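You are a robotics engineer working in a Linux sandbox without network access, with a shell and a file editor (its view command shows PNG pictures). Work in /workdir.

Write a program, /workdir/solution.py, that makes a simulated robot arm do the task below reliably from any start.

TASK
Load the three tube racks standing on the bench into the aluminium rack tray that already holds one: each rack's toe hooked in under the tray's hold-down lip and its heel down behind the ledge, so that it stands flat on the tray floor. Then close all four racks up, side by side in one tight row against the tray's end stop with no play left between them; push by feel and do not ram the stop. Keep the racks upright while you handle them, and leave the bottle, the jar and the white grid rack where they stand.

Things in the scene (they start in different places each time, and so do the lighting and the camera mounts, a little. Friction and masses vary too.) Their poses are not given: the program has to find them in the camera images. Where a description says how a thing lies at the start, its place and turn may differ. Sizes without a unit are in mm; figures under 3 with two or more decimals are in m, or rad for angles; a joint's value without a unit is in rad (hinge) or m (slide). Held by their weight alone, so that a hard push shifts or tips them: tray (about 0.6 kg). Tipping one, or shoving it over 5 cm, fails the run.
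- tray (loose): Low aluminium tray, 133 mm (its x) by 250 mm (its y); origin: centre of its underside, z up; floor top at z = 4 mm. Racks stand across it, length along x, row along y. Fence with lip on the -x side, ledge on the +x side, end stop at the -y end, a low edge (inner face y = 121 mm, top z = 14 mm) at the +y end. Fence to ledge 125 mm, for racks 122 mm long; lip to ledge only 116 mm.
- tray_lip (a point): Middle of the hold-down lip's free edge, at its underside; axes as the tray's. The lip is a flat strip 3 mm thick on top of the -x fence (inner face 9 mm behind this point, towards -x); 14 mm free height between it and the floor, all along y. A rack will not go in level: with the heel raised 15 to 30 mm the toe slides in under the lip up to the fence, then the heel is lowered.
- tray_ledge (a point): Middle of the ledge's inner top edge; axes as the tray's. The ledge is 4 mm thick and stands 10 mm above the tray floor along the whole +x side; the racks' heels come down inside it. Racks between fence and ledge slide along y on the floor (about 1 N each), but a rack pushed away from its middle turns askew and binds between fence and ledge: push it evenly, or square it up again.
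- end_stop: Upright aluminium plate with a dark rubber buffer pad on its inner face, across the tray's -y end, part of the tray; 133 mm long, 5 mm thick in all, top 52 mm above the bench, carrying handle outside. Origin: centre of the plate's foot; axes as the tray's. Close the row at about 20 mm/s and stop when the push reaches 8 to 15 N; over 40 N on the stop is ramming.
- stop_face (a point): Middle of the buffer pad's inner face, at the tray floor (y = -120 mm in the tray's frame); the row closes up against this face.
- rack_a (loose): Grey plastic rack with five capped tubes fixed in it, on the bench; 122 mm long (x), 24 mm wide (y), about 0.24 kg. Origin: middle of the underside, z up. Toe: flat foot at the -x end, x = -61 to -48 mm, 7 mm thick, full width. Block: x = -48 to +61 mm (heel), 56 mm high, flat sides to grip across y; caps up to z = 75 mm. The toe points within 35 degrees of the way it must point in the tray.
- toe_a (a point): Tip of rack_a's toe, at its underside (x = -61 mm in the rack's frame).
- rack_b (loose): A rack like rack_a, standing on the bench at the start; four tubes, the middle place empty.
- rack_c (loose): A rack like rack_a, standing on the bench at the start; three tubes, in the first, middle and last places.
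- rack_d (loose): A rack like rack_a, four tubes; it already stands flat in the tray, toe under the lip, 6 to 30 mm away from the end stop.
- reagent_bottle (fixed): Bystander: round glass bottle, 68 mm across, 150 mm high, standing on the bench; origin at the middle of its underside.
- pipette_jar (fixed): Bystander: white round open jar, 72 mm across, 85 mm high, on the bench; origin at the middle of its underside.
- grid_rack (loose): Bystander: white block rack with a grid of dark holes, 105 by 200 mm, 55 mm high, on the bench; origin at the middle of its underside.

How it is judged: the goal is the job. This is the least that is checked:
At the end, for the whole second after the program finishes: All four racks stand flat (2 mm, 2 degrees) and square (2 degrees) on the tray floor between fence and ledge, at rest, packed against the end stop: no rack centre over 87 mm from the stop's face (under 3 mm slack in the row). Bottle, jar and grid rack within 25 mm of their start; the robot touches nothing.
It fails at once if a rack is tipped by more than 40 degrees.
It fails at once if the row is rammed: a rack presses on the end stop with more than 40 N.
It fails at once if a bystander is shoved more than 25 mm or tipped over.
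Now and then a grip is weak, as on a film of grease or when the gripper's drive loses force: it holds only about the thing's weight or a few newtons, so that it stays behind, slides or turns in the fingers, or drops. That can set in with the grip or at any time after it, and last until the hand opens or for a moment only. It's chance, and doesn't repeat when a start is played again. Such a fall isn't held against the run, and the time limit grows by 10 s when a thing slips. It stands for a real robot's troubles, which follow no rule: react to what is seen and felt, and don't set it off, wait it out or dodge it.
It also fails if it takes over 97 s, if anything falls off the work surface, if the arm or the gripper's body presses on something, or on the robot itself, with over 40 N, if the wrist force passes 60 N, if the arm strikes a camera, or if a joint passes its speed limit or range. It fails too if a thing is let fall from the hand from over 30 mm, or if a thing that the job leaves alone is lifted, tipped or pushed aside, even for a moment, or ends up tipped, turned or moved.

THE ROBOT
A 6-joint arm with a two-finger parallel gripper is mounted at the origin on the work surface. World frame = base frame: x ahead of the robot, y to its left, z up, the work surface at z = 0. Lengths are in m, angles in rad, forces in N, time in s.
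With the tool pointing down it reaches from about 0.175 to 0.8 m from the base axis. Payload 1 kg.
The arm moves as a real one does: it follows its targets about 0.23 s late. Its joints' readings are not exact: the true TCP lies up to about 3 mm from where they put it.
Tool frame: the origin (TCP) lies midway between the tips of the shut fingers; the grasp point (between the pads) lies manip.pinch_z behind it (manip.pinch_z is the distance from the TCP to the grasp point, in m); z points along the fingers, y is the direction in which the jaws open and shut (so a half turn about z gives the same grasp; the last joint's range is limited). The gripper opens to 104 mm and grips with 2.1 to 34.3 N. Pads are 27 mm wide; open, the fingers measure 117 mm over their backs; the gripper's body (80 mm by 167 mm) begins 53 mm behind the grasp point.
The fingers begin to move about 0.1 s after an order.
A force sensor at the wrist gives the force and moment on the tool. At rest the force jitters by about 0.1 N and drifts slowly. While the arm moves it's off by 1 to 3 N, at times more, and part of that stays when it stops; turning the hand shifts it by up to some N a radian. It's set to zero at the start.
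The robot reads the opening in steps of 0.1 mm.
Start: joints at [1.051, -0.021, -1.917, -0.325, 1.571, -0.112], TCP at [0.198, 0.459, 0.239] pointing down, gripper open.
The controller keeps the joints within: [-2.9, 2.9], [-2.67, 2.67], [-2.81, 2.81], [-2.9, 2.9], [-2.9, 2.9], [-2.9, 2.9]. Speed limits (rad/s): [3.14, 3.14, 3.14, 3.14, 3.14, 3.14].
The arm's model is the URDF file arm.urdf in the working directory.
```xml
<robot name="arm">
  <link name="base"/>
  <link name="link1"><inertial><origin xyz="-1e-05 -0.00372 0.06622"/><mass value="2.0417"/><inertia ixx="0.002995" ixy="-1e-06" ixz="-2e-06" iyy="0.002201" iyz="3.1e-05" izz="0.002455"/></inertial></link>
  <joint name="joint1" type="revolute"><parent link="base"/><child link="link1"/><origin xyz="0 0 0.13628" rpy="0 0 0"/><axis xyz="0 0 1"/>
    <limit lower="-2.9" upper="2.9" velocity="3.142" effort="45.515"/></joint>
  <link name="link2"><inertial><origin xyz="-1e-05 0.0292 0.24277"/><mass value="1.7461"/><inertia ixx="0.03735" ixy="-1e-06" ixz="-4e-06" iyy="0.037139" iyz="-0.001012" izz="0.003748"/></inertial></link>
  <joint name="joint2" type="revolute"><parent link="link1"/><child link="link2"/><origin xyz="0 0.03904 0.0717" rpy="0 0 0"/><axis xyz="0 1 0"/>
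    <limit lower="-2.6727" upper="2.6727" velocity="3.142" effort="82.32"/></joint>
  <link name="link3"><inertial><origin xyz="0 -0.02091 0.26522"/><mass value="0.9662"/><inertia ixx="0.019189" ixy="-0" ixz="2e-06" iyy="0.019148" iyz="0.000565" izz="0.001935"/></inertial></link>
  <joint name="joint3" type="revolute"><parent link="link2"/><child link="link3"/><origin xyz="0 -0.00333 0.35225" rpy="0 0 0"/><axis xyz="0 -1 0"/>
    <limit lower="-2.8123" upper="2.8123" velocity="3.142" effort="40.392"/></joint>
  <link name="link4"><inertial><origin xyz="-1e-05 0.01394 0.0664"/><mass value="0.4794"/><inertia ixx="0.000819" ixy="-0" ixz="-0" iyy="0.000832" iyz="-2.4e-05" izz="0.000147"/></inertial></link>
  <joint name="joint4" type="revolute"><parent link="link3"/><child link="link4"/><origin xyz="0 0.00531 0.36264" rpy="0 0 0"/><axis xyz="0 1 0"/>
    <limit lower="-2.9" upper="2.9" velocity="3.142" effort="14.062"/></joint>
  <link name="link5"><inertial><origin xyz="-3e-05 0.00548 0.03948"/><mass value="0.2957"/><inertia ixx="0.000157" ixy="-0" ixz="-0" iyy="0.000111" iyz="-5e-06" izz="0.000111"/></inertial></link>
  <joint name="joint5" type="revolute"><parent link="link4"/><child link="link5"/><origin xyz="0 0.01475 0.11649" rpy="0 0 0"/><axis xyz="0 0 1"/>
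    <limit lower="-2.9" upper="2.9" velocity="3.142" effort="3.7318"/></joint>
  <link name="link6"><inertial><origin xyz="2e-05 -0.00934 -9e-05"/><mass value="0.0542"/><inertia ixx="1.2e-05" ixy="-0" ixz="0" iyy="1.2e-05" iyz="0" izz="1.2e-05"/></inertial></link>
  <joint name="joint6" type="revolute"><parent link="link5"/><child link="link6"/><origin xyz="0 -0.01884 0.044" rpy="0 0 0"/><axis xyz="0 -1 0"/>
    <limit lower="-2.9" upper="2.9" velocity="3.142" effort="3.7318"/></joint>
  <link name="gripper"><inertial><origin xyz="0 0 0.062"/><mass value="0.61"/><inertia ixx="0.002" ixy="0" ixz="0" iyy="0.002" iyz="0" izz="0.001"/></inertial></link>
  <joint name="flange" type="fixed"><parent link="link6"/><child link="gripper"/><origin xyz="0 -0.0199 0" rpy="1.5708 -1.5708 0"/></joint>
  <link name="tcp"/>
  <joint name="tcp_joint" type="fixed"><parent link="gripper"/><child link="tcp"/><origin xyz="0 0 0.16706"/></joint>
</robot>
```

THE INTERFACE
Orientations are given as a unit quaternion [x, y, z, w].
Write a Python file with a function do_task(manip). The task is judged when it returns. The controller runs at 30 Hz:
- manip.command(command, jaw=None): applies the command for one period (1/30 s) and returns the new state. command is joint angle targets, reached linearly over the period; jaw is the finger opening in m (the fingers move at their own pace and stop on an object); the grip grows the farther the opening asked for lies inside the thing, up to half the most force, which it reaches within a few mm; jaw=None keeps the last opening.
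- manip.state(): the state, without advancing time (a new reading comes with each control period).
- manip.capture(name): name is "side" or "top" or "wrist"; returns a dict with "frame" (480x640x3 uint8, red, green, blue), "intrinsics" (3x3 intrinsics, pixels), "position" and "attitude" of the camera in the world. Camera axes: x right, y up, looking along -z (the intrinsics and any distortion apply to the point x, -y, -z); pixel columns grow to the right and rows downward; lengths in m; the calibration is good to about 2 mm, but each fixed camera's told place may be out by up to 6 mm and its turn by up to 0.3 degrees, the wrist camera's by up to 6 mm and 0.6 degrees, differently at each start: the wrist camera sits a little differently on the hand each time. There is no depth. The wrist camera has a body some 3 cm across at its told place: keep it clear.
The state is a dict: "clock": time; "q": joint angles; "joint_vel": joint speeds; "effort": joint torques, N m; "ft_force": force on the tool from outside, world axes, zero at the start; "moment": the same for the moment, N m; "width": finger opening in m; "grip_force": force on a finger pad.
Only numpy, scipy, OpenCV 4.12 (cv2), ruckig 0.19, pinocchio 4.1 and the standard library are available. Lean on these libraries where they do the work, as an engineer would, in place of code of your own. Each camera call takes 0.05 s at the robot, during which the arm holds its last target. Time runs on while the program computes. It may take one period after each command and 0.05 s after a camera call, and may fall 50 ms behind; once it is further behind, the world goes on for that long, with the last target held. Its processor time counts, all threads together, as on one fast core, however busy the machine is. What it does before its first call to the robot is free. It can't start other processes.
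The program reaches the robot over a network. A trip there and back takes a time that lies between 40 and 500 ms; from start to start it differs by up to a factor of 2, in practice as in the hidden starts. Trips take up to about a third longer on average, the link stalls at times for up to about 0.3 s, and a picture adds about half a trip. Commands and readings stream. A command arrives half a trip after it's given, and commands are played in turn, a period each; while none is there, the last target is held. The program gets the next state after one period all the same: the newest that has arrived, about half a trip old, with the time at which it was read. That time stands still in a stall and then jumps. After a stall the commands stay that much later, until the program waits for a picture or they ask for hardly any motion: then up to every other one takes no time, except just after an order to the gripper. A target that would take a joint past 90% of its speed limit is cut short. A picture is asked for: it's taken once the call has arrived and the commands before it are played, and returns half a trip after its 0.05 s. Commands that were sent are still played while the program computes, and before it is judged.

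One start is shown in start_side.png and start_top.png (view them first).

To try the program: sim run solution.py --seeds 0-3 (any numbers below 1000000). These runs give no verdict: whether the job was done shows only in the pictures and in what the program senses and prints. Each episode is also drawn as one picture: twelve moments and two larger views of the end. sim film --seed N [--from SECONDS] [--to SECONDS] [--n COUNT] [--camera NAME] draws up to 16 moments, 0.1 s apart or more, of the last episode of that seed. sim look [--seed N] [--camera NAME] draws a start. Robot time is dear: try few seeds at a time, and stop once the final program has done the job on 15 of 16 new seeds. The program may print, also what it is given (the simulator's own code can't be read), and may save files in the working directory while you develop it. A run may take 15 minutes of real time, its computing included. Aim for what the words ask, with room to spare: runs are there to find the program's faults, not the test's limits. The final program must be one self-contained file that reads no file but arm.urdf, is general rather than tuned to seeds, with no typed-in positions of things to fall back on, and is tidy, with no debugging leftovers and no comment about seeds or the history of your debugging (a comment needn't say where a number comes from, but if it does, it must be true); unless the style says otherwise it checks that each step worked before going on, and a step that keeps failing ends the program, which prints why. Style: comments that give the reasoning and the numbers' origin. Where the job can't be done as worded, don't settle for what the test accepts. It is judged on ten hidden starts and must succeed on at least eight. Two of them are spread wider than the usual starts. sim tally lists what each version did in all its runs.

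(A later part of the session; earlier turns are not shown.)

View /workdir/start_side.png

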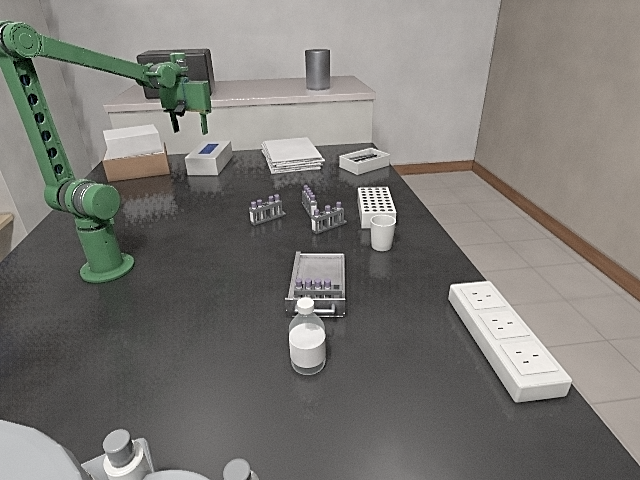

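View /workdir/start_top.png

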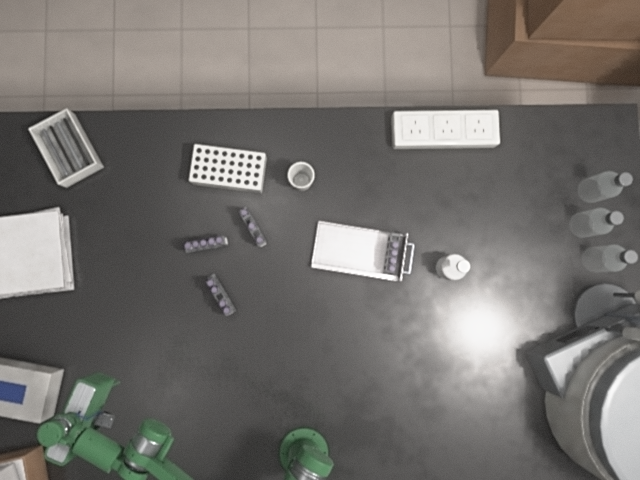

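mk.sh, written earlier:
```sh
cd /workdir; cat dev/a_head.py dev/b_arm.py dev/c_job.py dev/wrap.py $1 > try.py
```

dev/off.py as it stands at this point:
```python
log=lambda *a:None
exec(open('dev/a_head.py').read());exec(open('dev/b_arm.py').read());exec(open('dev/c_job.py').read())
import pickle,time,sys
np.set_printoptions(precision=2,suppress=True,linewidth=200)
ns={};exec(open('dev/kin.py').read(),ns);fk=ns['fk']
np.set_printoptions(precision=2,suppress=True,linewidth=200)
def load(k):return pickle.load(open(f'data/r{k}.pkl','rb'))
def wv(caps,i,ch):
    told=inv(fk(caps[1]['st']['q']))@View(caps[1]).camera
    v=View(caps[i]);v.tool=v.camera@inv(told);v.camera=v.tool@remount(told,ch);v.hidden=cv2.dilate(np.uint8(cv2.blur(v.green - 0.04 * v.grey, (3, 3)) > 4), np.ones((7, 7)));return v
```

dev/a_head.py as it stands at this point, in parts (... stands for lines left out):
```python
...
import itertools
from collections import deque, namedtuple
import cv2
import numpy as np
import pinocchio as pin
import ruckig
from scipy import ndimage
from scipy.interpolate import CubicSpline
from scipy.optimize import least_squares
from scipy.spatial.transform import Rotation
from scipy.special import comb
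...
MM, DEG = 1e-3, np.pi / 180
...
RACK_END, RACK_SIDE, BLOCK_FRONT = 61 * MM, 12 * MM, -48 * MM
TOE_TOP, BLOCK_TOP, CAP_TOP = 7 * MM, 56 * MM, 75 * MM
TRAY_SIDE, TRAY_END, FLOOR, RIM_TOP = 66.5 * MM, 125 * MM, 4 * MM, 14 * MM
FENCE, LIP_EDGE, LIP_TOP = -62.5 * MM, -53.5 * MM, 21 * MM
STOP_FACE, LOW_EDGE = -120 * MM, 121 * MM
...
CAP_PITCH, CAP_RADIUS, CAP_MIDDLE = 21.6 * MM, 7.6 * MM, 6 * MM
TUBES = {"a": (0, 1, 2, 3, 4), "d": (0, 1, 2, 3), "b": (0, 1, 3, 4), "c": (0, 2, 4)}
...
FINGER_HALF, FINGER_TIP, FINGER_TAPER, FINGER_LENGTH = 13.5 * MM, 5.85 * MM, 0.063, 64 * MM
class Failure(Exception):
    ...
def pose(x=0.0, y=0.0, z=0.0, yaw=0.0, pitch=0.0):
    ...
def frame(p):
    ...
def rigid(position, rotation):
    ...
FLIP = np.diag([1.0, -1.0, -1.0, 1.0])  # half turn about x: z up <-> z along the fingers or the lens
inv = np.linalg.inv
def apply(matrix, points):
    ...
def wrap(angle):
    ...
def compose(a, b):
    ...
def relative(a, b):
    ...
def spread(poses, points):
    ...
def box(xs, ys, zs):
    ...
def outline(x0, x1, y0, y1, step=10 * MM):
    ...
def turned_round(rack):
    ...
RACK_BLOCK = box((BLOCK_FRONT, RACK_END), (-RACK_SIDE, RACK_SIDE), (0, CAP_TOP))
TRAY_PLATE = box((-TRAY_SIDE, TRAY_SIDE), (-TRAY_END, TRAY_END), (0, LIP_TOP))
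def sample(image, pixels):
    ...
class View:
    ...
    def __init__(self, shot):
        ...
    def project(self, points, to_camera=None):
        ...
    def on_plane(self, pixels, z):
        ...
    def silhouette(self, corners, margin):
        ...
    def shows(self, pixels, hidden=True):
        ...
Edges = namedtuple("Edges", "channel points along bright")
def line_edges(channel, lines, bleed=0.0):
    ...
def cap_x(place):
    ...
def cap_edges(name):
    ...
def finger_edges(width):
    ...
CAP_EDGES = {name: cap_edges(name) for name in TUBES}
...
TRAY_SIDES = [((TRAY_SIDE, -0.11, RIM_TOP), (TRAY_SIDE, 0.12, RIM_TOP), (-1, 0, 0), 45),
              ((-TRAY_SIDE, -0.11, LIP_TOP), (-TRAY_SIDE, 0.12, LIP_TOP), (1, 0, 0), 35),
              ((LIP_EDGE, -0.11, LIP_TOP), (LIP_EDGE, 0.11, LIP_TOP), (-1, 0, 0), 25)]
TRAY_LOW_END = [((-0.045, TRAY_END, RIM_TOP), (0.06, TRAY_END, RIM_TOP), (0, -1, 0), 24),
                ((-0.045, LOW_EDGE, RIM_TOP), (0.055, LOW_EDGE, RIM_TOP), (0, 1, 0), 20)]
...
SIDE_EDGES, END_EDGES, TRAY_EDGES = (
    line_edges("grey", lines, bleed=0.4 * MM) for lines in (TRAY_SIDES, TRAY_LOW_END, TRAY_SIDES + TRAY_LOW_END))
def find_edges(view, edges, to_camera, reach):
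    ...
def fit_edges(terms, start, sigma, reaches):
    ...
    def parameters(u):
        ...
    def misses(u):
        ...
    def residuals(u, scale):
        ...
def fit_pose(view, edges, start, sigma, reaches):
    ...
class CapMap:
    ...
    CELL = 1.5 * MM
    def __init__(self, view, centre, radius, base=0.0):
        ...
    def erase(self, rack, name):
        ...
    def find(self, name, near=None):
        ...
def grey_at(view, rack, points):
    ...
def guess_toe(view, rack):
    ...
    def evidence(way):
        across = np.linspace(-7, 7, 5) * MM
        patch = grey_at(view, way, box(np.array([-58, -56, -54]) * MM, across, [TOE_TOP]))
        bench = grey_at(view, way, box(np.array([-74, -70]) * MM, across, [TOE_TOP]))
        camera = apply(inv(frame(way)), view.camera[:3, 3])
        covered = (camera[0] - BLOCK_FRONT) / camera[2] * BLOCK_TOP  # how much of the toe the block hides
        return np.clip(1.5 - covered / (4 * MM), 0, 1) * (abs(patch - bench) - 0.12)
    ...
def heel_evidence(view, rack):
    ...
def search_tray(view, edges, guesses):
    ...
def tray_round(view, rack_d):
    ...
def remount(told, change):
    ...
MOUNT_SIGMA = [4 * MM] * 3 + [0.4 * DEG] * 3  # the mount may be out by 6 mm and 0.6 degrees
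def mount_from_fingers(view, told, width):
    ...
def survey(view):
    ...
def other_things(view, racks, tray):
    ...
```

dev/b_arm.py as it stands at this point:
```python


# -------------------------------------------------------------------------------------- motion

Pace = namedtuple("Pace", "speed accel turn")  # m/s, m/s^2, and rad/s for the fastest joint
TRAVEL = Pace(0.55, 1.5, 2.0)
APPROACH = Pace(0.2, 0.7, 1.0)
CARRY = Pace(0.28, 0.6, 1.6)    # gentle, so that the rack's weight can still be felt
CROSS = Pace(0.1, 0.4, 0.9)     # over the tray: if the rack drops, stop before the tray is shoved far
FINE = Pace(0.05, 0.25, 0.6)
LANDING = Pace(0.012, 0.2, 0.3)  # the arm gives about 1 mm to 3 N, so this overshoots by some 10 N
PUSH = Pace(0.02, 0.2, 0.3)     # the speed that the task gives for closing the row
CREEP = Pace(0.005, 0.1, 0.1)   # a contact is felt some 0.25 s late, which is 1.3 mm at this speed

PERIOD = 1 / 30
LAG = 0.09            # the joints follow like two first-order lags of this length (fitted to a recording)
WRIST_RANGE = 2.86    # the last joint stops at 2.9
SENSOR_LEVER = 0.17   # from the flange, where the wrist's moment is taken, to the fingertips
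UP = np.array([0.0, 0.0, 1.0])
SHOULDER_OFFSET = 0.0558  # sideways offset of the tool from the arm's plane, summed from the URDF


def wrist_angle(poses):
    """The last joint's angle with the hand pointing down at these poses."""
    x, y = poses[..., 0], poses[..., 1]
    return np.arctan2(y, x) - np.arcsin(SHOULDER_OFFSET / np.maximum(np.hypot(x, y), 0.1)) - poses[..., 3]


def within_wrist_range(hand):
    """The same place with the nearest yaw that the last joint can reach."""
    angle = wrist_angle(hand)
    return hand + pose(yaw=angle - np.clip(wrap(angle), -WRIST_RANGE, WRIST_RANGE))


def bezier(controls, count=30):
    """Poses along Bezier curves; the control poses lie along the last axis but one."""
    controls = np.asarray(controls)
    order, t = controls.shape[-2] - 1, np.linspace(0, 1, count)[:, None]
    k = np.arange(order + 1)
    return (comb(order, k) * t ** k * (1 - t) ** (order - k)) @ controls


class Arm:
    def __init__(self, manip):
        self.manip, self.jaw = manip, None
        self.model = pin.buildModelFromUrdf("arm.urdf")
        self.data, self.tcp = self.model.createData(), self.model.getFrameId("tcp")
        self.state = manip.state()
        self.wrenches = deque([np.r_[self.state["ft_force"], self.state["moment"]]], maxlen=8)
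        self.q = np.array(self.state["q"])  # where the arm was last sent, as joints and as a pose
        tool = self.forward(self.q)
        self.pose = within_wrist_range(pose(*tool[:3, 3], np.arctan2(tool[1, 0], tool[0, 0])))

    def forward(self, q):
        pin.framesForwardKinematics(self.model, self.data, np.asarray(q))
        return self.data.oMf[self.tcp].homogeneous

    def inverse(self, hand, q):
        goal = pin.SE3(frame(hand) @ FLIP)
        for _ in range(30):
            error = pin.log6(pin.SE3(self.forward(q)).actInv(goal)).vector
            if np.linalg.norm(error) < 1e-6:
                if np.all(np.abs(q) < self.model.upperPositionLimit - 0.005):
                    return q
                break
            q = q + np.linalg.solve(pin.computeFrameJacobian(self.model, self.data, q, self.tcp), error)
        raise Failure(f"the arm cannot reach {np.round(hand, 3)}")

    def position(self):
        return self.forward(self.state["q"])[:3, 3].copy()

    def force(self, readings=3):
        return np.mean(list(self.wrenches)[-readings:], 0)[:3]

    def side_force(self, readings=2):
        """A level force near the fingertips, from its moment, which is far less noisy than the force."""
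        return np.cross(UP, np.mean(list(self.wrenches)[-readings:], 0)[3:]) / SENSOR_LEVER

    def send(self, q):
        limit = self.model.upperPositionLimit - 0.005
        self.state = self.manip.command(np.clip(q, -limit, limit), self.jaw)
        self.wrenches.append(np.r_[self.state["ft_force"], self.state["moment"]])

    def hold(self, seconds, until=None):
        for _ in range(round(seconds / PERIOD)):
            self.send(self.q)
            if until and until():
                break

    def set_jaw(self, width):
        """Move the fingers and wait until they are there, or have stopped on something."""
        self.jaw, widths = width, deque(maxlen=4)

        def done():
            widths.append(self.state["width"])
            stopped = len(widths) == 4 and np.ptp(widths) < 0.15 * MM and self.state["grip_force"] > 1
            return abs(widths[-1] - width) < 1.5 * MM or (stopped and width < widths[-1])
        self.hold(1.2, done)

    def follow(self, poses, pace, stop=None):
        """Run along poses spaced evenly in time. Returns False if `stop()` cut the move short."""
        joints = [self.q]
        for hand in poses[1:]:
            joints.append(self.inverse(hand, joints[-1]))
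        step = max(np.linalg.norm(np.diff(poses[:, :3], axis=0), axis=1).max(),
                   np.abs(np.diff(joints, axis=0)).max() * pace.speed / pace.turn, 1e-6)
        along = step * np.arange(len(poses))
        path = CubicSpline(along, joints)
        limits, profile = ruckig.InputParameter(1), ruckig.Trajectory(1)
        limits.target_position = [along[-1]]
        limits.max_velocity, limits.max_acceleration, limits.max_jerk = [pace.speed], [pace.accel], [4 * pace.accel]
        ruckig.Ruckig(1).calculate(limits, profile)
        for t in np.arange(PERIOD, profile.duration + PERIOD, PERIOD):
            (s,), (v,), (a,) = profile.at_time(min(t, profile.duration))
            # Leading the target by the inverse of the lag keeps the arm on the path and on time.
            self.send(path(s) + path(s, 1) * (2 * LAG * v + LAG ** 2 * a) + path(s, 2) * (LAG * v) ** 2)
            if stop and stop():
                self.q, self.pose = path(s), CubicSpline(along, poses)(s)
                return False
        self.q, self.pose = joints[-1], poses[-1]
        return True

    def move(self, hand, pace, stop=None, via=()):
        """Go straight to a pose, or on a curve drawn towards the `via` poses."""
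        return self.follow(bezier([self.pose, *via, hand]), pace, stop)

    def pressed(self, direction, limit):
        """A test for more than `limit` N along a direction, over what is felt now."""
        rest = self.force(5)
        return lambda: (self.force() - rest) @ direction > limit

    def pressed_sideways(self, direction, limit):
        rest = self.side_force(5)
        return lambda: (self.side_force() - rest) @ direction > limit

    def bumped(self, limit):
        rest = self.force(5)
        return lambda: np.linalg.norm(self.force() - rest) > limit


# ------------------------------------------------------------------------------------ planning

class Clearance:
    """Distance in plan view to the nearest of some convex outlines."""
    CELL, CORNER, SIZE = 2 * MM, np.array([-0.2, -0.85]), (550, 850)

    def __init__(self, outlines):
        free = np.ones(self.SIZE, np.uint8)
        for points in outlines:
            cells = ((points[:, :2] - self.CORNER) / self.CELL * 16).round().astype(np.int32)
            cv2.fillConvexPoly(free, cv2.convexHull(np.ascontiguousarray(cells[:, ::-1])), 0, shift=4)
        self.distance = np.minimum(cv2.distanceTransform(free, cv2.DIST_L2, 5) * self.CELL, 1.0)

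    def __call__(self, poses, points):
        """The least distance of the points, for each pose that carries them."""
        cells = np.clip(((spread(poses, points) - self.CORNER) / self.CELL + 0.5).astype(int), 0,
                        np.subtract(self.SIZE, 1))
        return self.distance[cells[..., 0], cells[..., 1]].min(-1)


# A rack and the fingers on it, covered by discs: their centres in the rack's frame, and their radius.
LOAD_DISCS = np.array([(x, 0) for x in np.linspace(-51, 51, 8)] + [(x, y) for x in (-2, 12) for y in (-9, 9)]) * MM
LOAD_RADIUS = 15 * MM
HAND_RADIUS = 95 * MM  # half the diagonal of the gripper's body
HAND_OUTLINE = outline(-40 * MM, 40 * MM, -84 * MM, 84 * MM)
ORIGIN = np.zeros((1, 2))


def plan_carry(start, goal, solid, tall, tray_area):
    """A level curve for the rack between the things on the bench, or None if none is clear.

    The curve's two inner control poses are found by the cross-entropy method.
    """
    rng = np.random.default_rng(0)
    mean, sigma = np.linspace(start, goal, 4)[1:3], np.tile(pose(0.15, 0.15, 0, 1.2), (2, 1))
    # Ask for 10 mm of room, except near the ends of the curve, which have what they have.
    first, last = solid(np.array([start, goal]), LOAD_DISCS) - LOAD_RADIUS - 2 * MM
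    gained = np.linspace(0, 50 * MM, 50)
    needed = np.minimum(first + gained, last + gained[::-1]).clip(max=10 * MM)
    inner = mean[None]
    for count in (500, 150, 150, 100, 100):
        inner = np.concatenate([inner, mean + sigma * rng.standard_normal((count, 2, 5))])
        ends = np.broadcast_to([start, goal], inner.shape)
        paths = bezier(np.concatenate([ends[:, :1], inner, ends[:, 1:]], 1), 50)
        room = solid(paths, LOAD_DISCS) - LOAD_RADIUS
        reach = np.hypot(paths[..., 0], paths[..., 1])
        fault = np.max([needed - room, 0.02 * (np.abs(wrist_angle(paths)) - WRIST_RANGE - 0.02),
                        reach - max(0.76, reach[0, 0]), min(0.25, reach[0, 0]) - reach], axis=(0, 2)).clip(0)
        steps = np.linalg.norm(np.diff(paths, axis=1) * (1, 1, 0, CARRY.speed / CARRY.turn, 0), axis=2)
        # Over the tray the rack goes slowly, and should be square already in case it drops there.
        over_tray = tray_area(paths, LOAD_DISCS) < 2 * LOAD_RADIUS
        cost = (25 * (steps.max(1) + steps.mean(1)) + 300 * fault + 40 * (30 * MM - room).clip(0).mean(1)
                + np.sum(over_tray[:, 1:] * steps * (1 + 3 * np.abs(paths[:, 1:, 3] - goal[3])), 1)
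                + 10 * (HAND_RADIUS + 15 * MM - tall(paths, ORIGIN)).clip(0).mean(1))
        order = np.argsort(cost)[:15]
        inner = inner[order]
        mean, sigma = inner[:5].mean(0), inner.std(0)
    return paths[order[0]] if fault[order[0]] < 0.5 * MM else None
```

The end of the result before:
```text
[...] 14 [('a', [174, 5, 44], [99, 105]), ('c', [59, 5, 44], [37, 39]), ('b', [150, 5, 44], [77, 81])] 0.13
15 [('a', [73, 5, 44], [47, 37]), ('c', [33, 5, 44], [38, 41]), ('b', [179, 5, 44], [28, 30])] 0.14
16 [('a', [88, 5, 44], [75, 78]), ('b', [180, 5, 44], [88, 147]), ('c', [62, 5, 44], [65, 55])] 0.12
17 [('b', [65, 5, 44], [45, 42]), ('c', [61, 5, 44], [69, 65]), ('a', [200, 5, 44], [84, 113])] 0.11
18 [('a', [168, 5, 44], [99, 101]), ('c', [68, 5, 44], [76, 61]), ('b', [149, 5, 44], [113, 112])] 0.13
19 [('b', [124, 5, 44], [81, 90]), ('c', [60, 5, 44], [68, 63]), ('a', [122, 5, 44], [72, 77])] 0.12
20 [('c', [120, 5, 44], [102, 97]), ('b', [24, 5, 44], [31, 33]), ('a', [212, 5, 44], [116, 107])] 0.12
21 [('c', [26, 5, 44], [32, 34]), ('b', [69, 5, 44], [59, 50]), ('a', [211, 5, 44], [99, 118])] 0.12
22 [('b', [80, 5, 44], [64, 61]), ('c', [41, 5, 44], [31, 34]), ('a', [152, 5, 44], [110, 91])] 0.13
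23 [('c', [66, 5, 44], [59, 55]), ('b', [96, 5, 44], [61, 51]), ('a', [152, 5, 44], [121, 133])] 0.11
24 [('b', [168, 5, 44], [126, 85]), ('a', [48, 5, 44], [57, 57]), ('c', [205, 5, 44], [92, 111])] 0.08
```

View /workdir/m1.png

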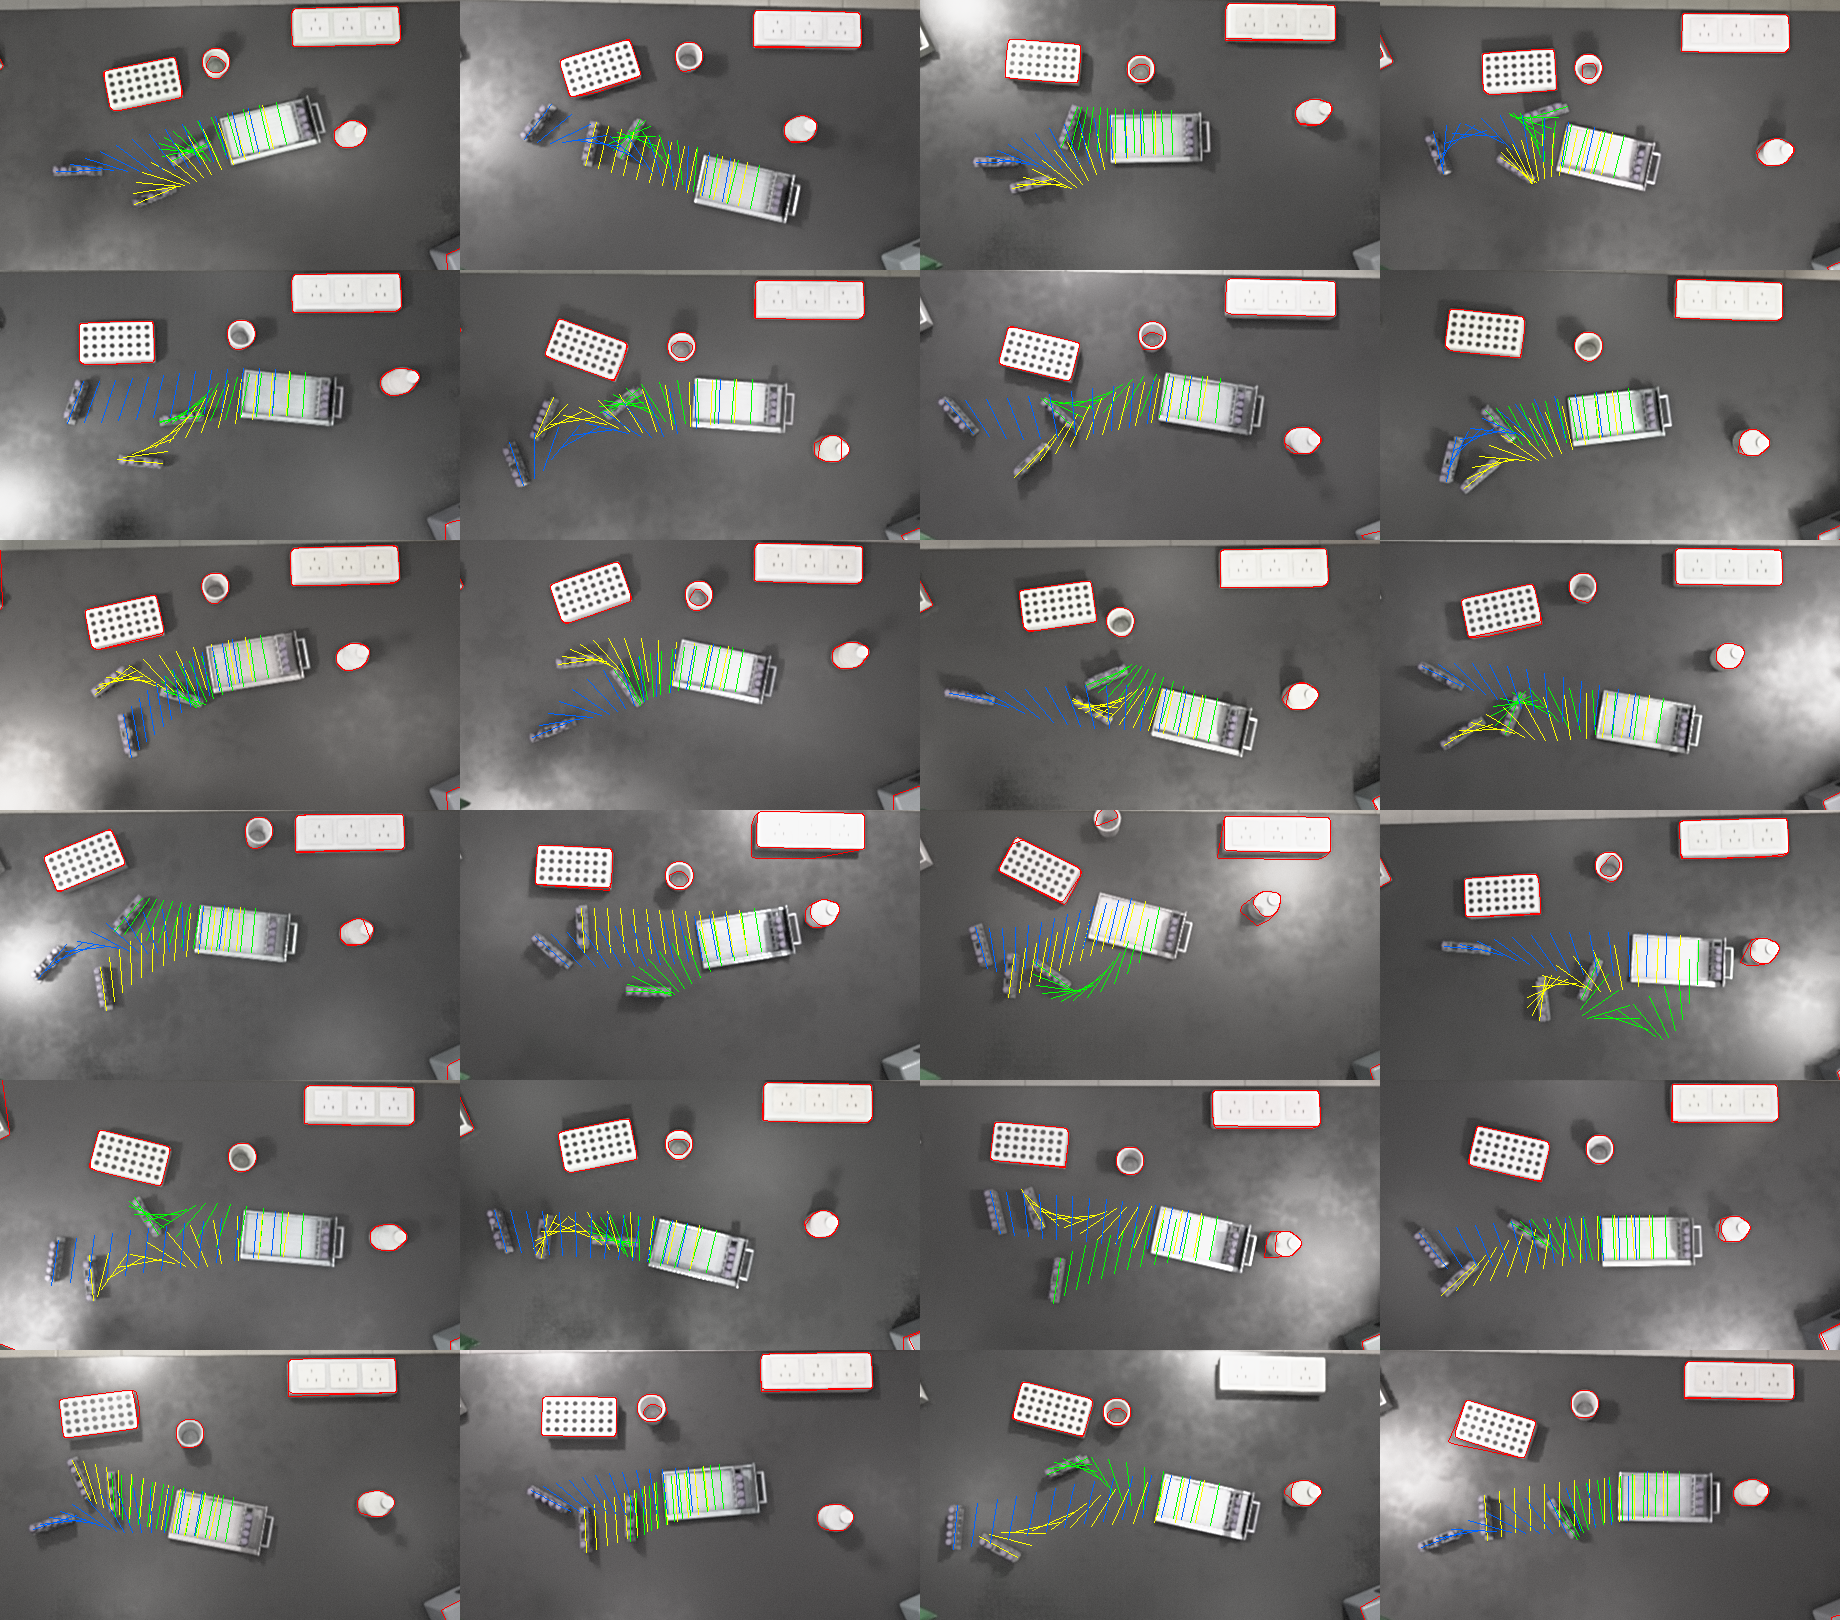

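```bash
cd /workdir; python3 - <<'E'
exec(open('dev/sub.py').read())
sub('dev/a_head.py',[("(abs(patch - bench) - 0.12)","(patch - bench - 0.12)")])
sub('dev/b_arm.py',[("""        cost = (25""","""        astray = (3 * np.abs(paths[..., 3] - goal[3])
                  + 20 * np.abs((paths[..., :2] - goal[:2]) @ frame(goal)[:2, 0]))
        cost = (25"""),("np.sum(over_tray[:, 1:] * steps * (1 + 3 * np.abs(paths[:, 1:, 3] - goal[3])), 1)","np.sum((over_tray * (1 + astray))[:, 1:] * steps, 1)"),
("should be square already in case it drops there.","should be lined up already in case it drops there.")])
E
python3 dev/t2.py | head -4; python3 dev/t2.py | grep -c NONE
cat > dev/inj.py <<'E'

# dev only: loosen the jaws behind the program's back, hiding it from the grip reading
INJ=dict(at=None,until=0,used=set())
_cmd=Rec.command
def cmd(s,q,jaw=None):
    t=s.last['clock']
    if INJ['at'] is not None and INJ['at'](t):INJ['at']=None;INJ['until']=t+INJ['dur'];log('INJECT')
    on=t<INJ['until'] and jaw<0.02
    r=_cmd(s,q,0.0243 if on else jaw)
    if t<INJ['until']+.5 and jaw is not None and jaw<0.02:r=dict(r);r['grip_force']=17.
    return r
Rec.command=cmd
def arm_inj(job,phase):
    key=(len(job.loaded),phase)
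    if key in PLAN and key not in INJ['used']:
        INJ['used'].add(key);d,INJ['dur']=PLAN[key];t0=REC.last['clock'];INJ['at']=lambda t:t>t0+d
_c=Job.carry
def carry(s,name,racks,pace):
    arm_inj(s,'carry' if pace is CARRY else 'cross');return _c(s,name,racks,pace)
Job.carry=carry
_i=Job.insert
def insert(s,name,y):
    arm_inj(s,'insert');return _i(s,name,y)
Job.insert=insert
E
(cat dev/inj.py; echo "PLAN={(1,'cross'):(0.45,0.5),(2,'carry'):(0.8,0.5),(3,'insert'):(0.1,0.4)}") > dev/i1.py; sh dev/mk.sh dev/i1.py; sim run try.py --seeds 5 | grep -v -e ' rack . 0\.' -e inhand -e ' grip 0'
(cat dev/inj.py; echo "PLAN={(1,'cross'):(1.3,0.5),(2,'cross'):(0.05,3),(3,'carry'):(0.5,5)}") > dev/i1.py; sh dev/mk.sh dev/i1.py; sim run try.py --seeds 13 | grep -v -e inhand -e ' grip 0'
```

```text
[True, True, True]
[True, True, True]
[True, True, True]
[True, True, True]
0
seed 5: stopped at 107.01 s: out of time (107.01 s, 0.81 s of it while the program computed)
  peaks (forces smoothed over 0.04 s; joint_speed as a share of its limit): {'wrist_N': 11.53, 'joint_speed': 0.63}
  printed:
          . 4.1 #3 mount [-2.1   4.76 -1.7  -3.15  1.3  -6.17] [-1.65  4.9  -1.72 -0.83 -1.79 -5.91] 0.98
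          . 4.1 #3 d -0.6 mm off centre, 26.6 mm from the stop, +0.2 mm off the floor, turned -0.5, tilted +0.2 deg
      4.1 s  tray at [ 0.6  -0.25  0.  ], turned -6.3 deg
          . 6.1 #4 toe 0.463 [0.11 0.36 0.12]
          . 9.5 #6 check [ 0.01 -0.04 -0.01  0.    0.  ] 0.804 17.141 [ 0.47 -0.69 -2.33]
          . 11.5 #7 check [-0.02  0.08 -0.18  0.    0.  ] 0.796 17.141 [ 0.42 -0.47 -2.38]
          . 12.0 #7 INJECT
          . 12.4 #7 carry stopped False
          . 12.8 #8 check [1.53 0.72 0.98 0.   0.  ] 0.12 17.0 [0.95 0.17 1.  ]
     12.8 s  rack a: it has slipped in the fingers
          . 20.2 #11 check [-0.09  0.11 -0.26  0.    0.  ] 0.917 17.147 [ 0.48 -0.56 -1.97]
          . 23.4 #12 check [-0.02  0.04 -0.3   0.    0.  ] 0.72 17.147 [ 0.18 -0.28 -2.38]
          . 26.9 #13 check [ 0.09 -0.03  0.02  0.    0.  ] 0.76 17.147 [ 0.37 -0.08 -2.31]
          . 27.4 #14 check [ 0.2  -0.11  0.29  0.    0.  ] 0.86 17.147 [ 0.61 -0.19 -2.42]
          . 27.4 #14 fence 1 False -3.0
          . 29.0 #14 floor True [-0.38 -0.76  0.31]
          . 30.7 #14 nudge 0.073 0.072 [0.61 0.31 0.51]
          . 32.2 #15 tray [ -0.38   0.08  -0.29 -56.42   0.  ] 0.892
     32.2 s  rack a stands in the tray: -0.0 mm off centre, 66.9 mm from the stop, -0.3 mm off the floor, turned +3.4, tilted -0.5 deg
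          . 34.5 #16 toe 0.457 [0.1  0.06 0.09]
          . 38.0 #18 check [-0.07 -0.   -0.06  0.    0.  ] 0.977 17.128 [ 0.57 -0.47 -1.9 ]
          . 38.8 #18 INJECT
          . 39.2 #18 carry stopped False
          . 39.6 #19 check [-0.43  0.33  1.75  0.    0.  ] 0.122 17.0 [ 1.19 -1.85  2.17]
     39.6 s  rack b: it has slipped in the fingers
          . 46.0 #23 check [ 0.02  0.01 -0.06  0.    0.  ] 0.978 17.147 [ 0.68 -0.52 -1.53]
          . 47.9 #24 check [-0.29  0.23 -0.96  0.    0.  ] 0.953 17.147 [ 0.53 -0.46 -2.23]
          . 50.5 #25 check [-0.15 -0.06 -0.61  0.    0.  ] 0.889 17.147 [ 0.57 -0.18 -2.17]
          . 53.7 #26 check [-0.59  0.33 -1.46  0.    0.  ] 1.0 17.147 [ 1.26 -0.52 -1.96]
          . 53.7 #26 fence 0 True -1.774
          . 55.6 #26 floor True [ 0.01 -0.63  0.54]
          . 57.2 #27 tray [ -1.71 -13.06   0.33   3.38   0.  ] 0.917
          . 61.0 #29 check [ 0.25  0.08 -0.29  0.    0.  ] 0.978 17.147 [ 0.05 -0.4  -1.46]
          . 63.0 #30 check [ 0.67 -0.07  0.41  0.    0.  ] 0.933 17.147 [ 0.51 -0.4  -1.96]
          . 65.3 #31 check [ 0.88 -0.16  0.77  0.    0.  ] 0.933 17.147 [ 0.27 -0.72 -2.03]
          . 68.5 #32 check [ 0.71 -0.14  0.66  0.    0.  ] 0.911 17.147 [ 1.16 -0.75 -2.11]
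          . 68.5 #32 fence 0 True -2.108
          . 70.3 #32 floor True [ 0.13 -0.4  -0.39]
          . 71.8 #33 tray [-2.14 -0.16 -0.16  2.63  0.  ] 0.864
     71.8 s  rack b stands in the tray: +0.8 mm off centre, 107.5 mm from the stop, -0.3 mm off the floor, turned -0.1, tilted -0.3 deg
          . 73.8 #34 toe 0.517 [0.18 0.08 0.01]
          . 77.3 #36 check [ 0.24 -0.1   0.46  0.    0.  ] 1.0 17.148 [ 0.55 -0.39 -2.18]
          . 80.0 #37 check [-0.04  0.12 -0.33  0.    0.  ] 0.846 17.148 [ 0.46 -0.48 -2.12]
          . 82.2 #38 check [ 0.11 -0.04 -0.12  0.    0.  ] 0.885 17.148 [ 0.6  -0.57 -2.01]
          . 83.5 #38 INJECT
          . 85.8 #39 check [0. 0. 0. 0. 0.] 0.0 17.112 [ 0.83 -0.34 -0.29]
     85.8 s  rack c: it has slipped in the fingers
          . 88.2 #40 tray [-0.1  -0.02  0.12 -0.76  0.  ] 0.969
          . 92.2 #42 check [ 0.1   0.03 -0.27  0.    0.  ] 1.0 17.142 [ 0.58 -0.28 -1.08]
          . 94.3 #43 check [ 0.28 -0.06  0.24  0.    0.  ] 0.963 17.142 [ 1.33 -0.87 -2.53]
          . 94.3 #43 fence 0 True -1.608
          . 96.1 #43 floor True [ 0.32 -0.2  -0.25]
          . 97.5 #44 tray [-1.67 -0.06 -0.01  7.82  0.  ] 0.969
     97.5 s  rack c stands in the tray: +1.9 mm off centre, 146.5 mm from the stop, +0.3 mm off the floor, turned -0.5, tilted +0.5 deg
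          . 105.7 #44 push 2.848 [ 0.15 -2.75 -0.03]
    REC 6588
seed 5 drawn, picture: /workdir/pics/film_33_5.png
1 run
seed 13: ran (93.81 s, 1.12 s of it while the program computed)
  peaks (forces smoothed over 0.04 s; joint_speed as a share of its limit): {'wrist_N': 9.11, 'joint_speed': 0.59}
  printed:
          . 3.6 #3 mount [-2.96 -1.29  2.11 -6.86 -2.95 -4.13] [-2.37 -1.57  2.81 -7.57 -7.06 -3.3 ] 1.0
          . 3.6 #3 rack d 0.895 1.0 [ 609.43 -190.12    3.89 6153.3     1.67]
          . 3.6 #3 d -0.6 mm off centre, 39.9 mm from the stop, +0.1 mm off the floor, turned -0.5, tilted +0.1 deg
      3.6 s  tray at [ 0.62 -0.11 -0.  ], turned -6.9 deg
          . 5.2 #4 rack c 0.809 0.984 [ 672.95  206.85   -0.58 5569.06    0.  ]
          . 5.2 #4 toe 0.446 [0.19 0.05 0.03]
          . 8.7 #6 check [-0.2   0.1  -0.49  0.    0.  ] 0.686 17.146 [ 0.79  0.49 -1.73]
          . 10.4 #7 check [0.25 0.09 0.16 0.   0.  ] 0.71 17.146 [ 0.5   0.51 -1.75]
          . 11.7 #7 INJECT
          . 12.2 #7 carry stopped False
          . 12.6 #8 check [ 0.89 -1.62 -1.91  0.    0.  ] 0.233 17.0 [ 0.33 -0.53  0.21]
     12.6 s  rack c: it has slipped in the fingers
          . 14.5 #9 rack c 0.861 1.0 [ 637.61  -94.33    8.35 -103.19   79.2 ]
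          . 14.5 #9 tray [-0.09  0.11  0.02 -0.32  0.  ] 0.981
          . 17.8 #11 check [ 0.05  0.05 -0.58  0.    0.  ] 0.706 17.144 [ 0.5   0.22 -1.92]
          . 19.4 #12 check [ 0.49 -0.1   0.21  0.    0.  ] 0.647 17.143 [ 0.76  0.59 -1.5 ]
          . 21.9 #13 check [ 0.4  -0.07  0.08  0.    0.  ] 0.686 17.143 [ 0.92  0.44 -1.9 ]
          . 25.4 #14 check [ 0.85 -0.31  1.    0.    0.  ] 0.714 17.144 [ 1.75  0.15 -2.14]
          . 25.4 #14 fence 0 True -2.274
          . 27.1 #14 floor True [ 0.41 -0.2  -0.16]
          . 29.4 #14 nudge 0.1 0.098 [0.81 1.36 0.01]
          . 30.7 #15 rack c 0.902 1.0 [ 614.56 -149.44    3.76 -120.62   -1.73]
          . 30.7 #15 tray [-1.47  1.07 -0.43 -5.37  0.  ] 0.988
     30.7 s  rack c stands in the tray: +1.3 mm off centre, 79.7 mm from the stop, +0.4 mm off the floor, turned +0.4, tilted -0.1 deg
          . 32.5 #16 rack a 0.732 0.972 [468.62 275.51   0.15 180.58   0.  ]
          . 32.5 #16 toe 0.376 [0.05 0.05 0.02]
          . 35.8 #18 check [ 0.03 -0.02  0.01  0.    0.  ] 0.75 17.149 [ 0.43  0.42 -2.26]
          . 37.9 #19 check [-0.21  0.05 -0.39  0.    0.  ] 0.679 17.149 [ 0.25  0.36 -2.65]
          . 38.1 #19 INJECT
          . 38.5 #19 carry stopped False
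          . 38.9 #20 check [-1.38 -0.47  0.23  0.    0.  ] 0.059 17.0 [1.15 0.26 0.15]
     38.9 s  rack a: it has slipped in the fingers
          . 43.1 #21 rack a 0.863 1.0 [634.94  47.98   0.14 -99.05   0.  ]
          . 46.5 #23 check [-0.07 -0.   -0.14  0.    0.  ] 0.685 17.148 [ 0.7  0.4 -2. ]
          . 49.4 #24 check [ 0.57 -0.23  0.91  0.    0.  ] 0.667 17.148 [ 0.66  0.43 -2.5 ]
          . 52.4 #25 check [-0.13  0.05 -0.27  0.    0.  ] 0.644 17.148 [ 1.43  0.32 -2.81]
          . 52.4 #25 fence 0 True -1.108
          . 53.9 #25 floor True [ 0.14 -0.26  0.53]
          . 55.3 #26 rack a 0.892 1.0 [ 616.8  -108.38    3.08 -124.7   -15.  ]
          . 55.3 #26 tray [-1.78 -1.58  0.24  2.02  0.  ] 0.991
     55.3 s  rack a stands in the tray: +0.1 mm off centre, 122.3 mm from the stop, -0.5 mm off the floor, turned +0.0, tilted -0.9 deg
          . 57.2 #27 rack b 0.686 1.0 [ 536.16  430.42    0.36 5555.62    0.  ]
          . 57.2 #27 toe 0.397 [0.06 0.07 0.06]
          . 60.5 #29 check [-0.09 -0.   -0.19  0.    0.  ] 0.932 17.144 [ 0.83  0.45 -2.4 ]
          . 61.0 #29 INJECT
          . 61.4 #29 carry stopped False
          . 61.8 #30 check [-0.8   0.02  0.46  0.    0.  ] 0.024 17.0 [ 0.46 -0.38  0.17]
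     61.8 s  rack b: it has slipped in the fingers
          . 66.4 #31 rack b 0.703 1.0 [ 562.07  364.4     0.45 -575.84    0.  ]
          . 69.9 #33 check [ 0.13 -0.08  0.06  0.    0.  ] 0.955 17.145 [ 0.63  0.58 -2.27]
          . 72.3 #34 check [-0.02  0.09 -0.2   0.    0.  ] 0.977 17.145 [ 0.63  0.24 -2.25]
          . 74.2 #35 check [-0.4   0.13 -0.85  0.    0.  ] 0.955 17.145 [ 0.52  0.35 -2.42]
          . 77.2 #36 check [-0.14  0.06 -0.35  0.    0.  ] 0.955 17.145 [ 1.4   0.31 -2.8 ]
          . 77.2 #36 fence 0 True -1.108
          . 78.7 #36 floor True [-0.   -0.16  0.51]
          . 80.1 #37 rack b 0.851 1.0 [ 620.29  -67.45    3.35 -125.87  -11.12]
          . 80.1 #37 tray [-1.46 -0.07  0.41  8.    0.  ] 0.981
     80.1 s  rack b stands in the tray: +0.3 mm off centre, 163.4 mm from the stop, -0.7 mm off the floor, turned -0.5, tilted -0.6 deg
          . 89.0 #37 push 3.593 [ 0.26 -2.79  0.21]
          . 92.0 #38 tray [-0.02 -1.77 -0.57  0.36  0.  ] 1.0
          . 92.0 #38 rack d 0.822 1.0 [ 602.49 -220.21    4.93 -110.41   14.62]
     92.0 s  rack d: +0.4 mm off centre, 11.4 mm from the stop, +1.5 mm off the floor, turned +0.3, tilted +0.8 deg
          . 92.0 #38 rack c 0.803 1.0 [ 606.25 -196.73    4.14 -116.2     3.84]
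     92.0 s  rack c: +1.4 mm off centre, 35.1 mm from the stop, +0.7 mm off the floor, turned +0.0, tilted +0.2 deg
          . 92.0 #38 rack a 0.859 1.0 [ 609.35 -172.79    4.33 -114.67    5.01]
     92.0 s  rack a: +1.7 mm off centre, 59.3 mm from the stop, +0.9 mm off the floor, turned +0.1, tilted +0.3 deg
          . 92.0 #38 rack b 0.779 1.0 [ 610.55 -148.79    3.74 -114.29    4.04]
     92.0 s  rack b: +0.1 mm off centre, 83.2 mm from the stop, +0.3 mm off the floor, turned +0.1, tilted +0.2 deg
     92.0 s  done: the row is closed, last pushed with 3.6 N
    REC 8676
seed 13 drawn, picture: /workdir/pics/film_34_13.png
1 run
```

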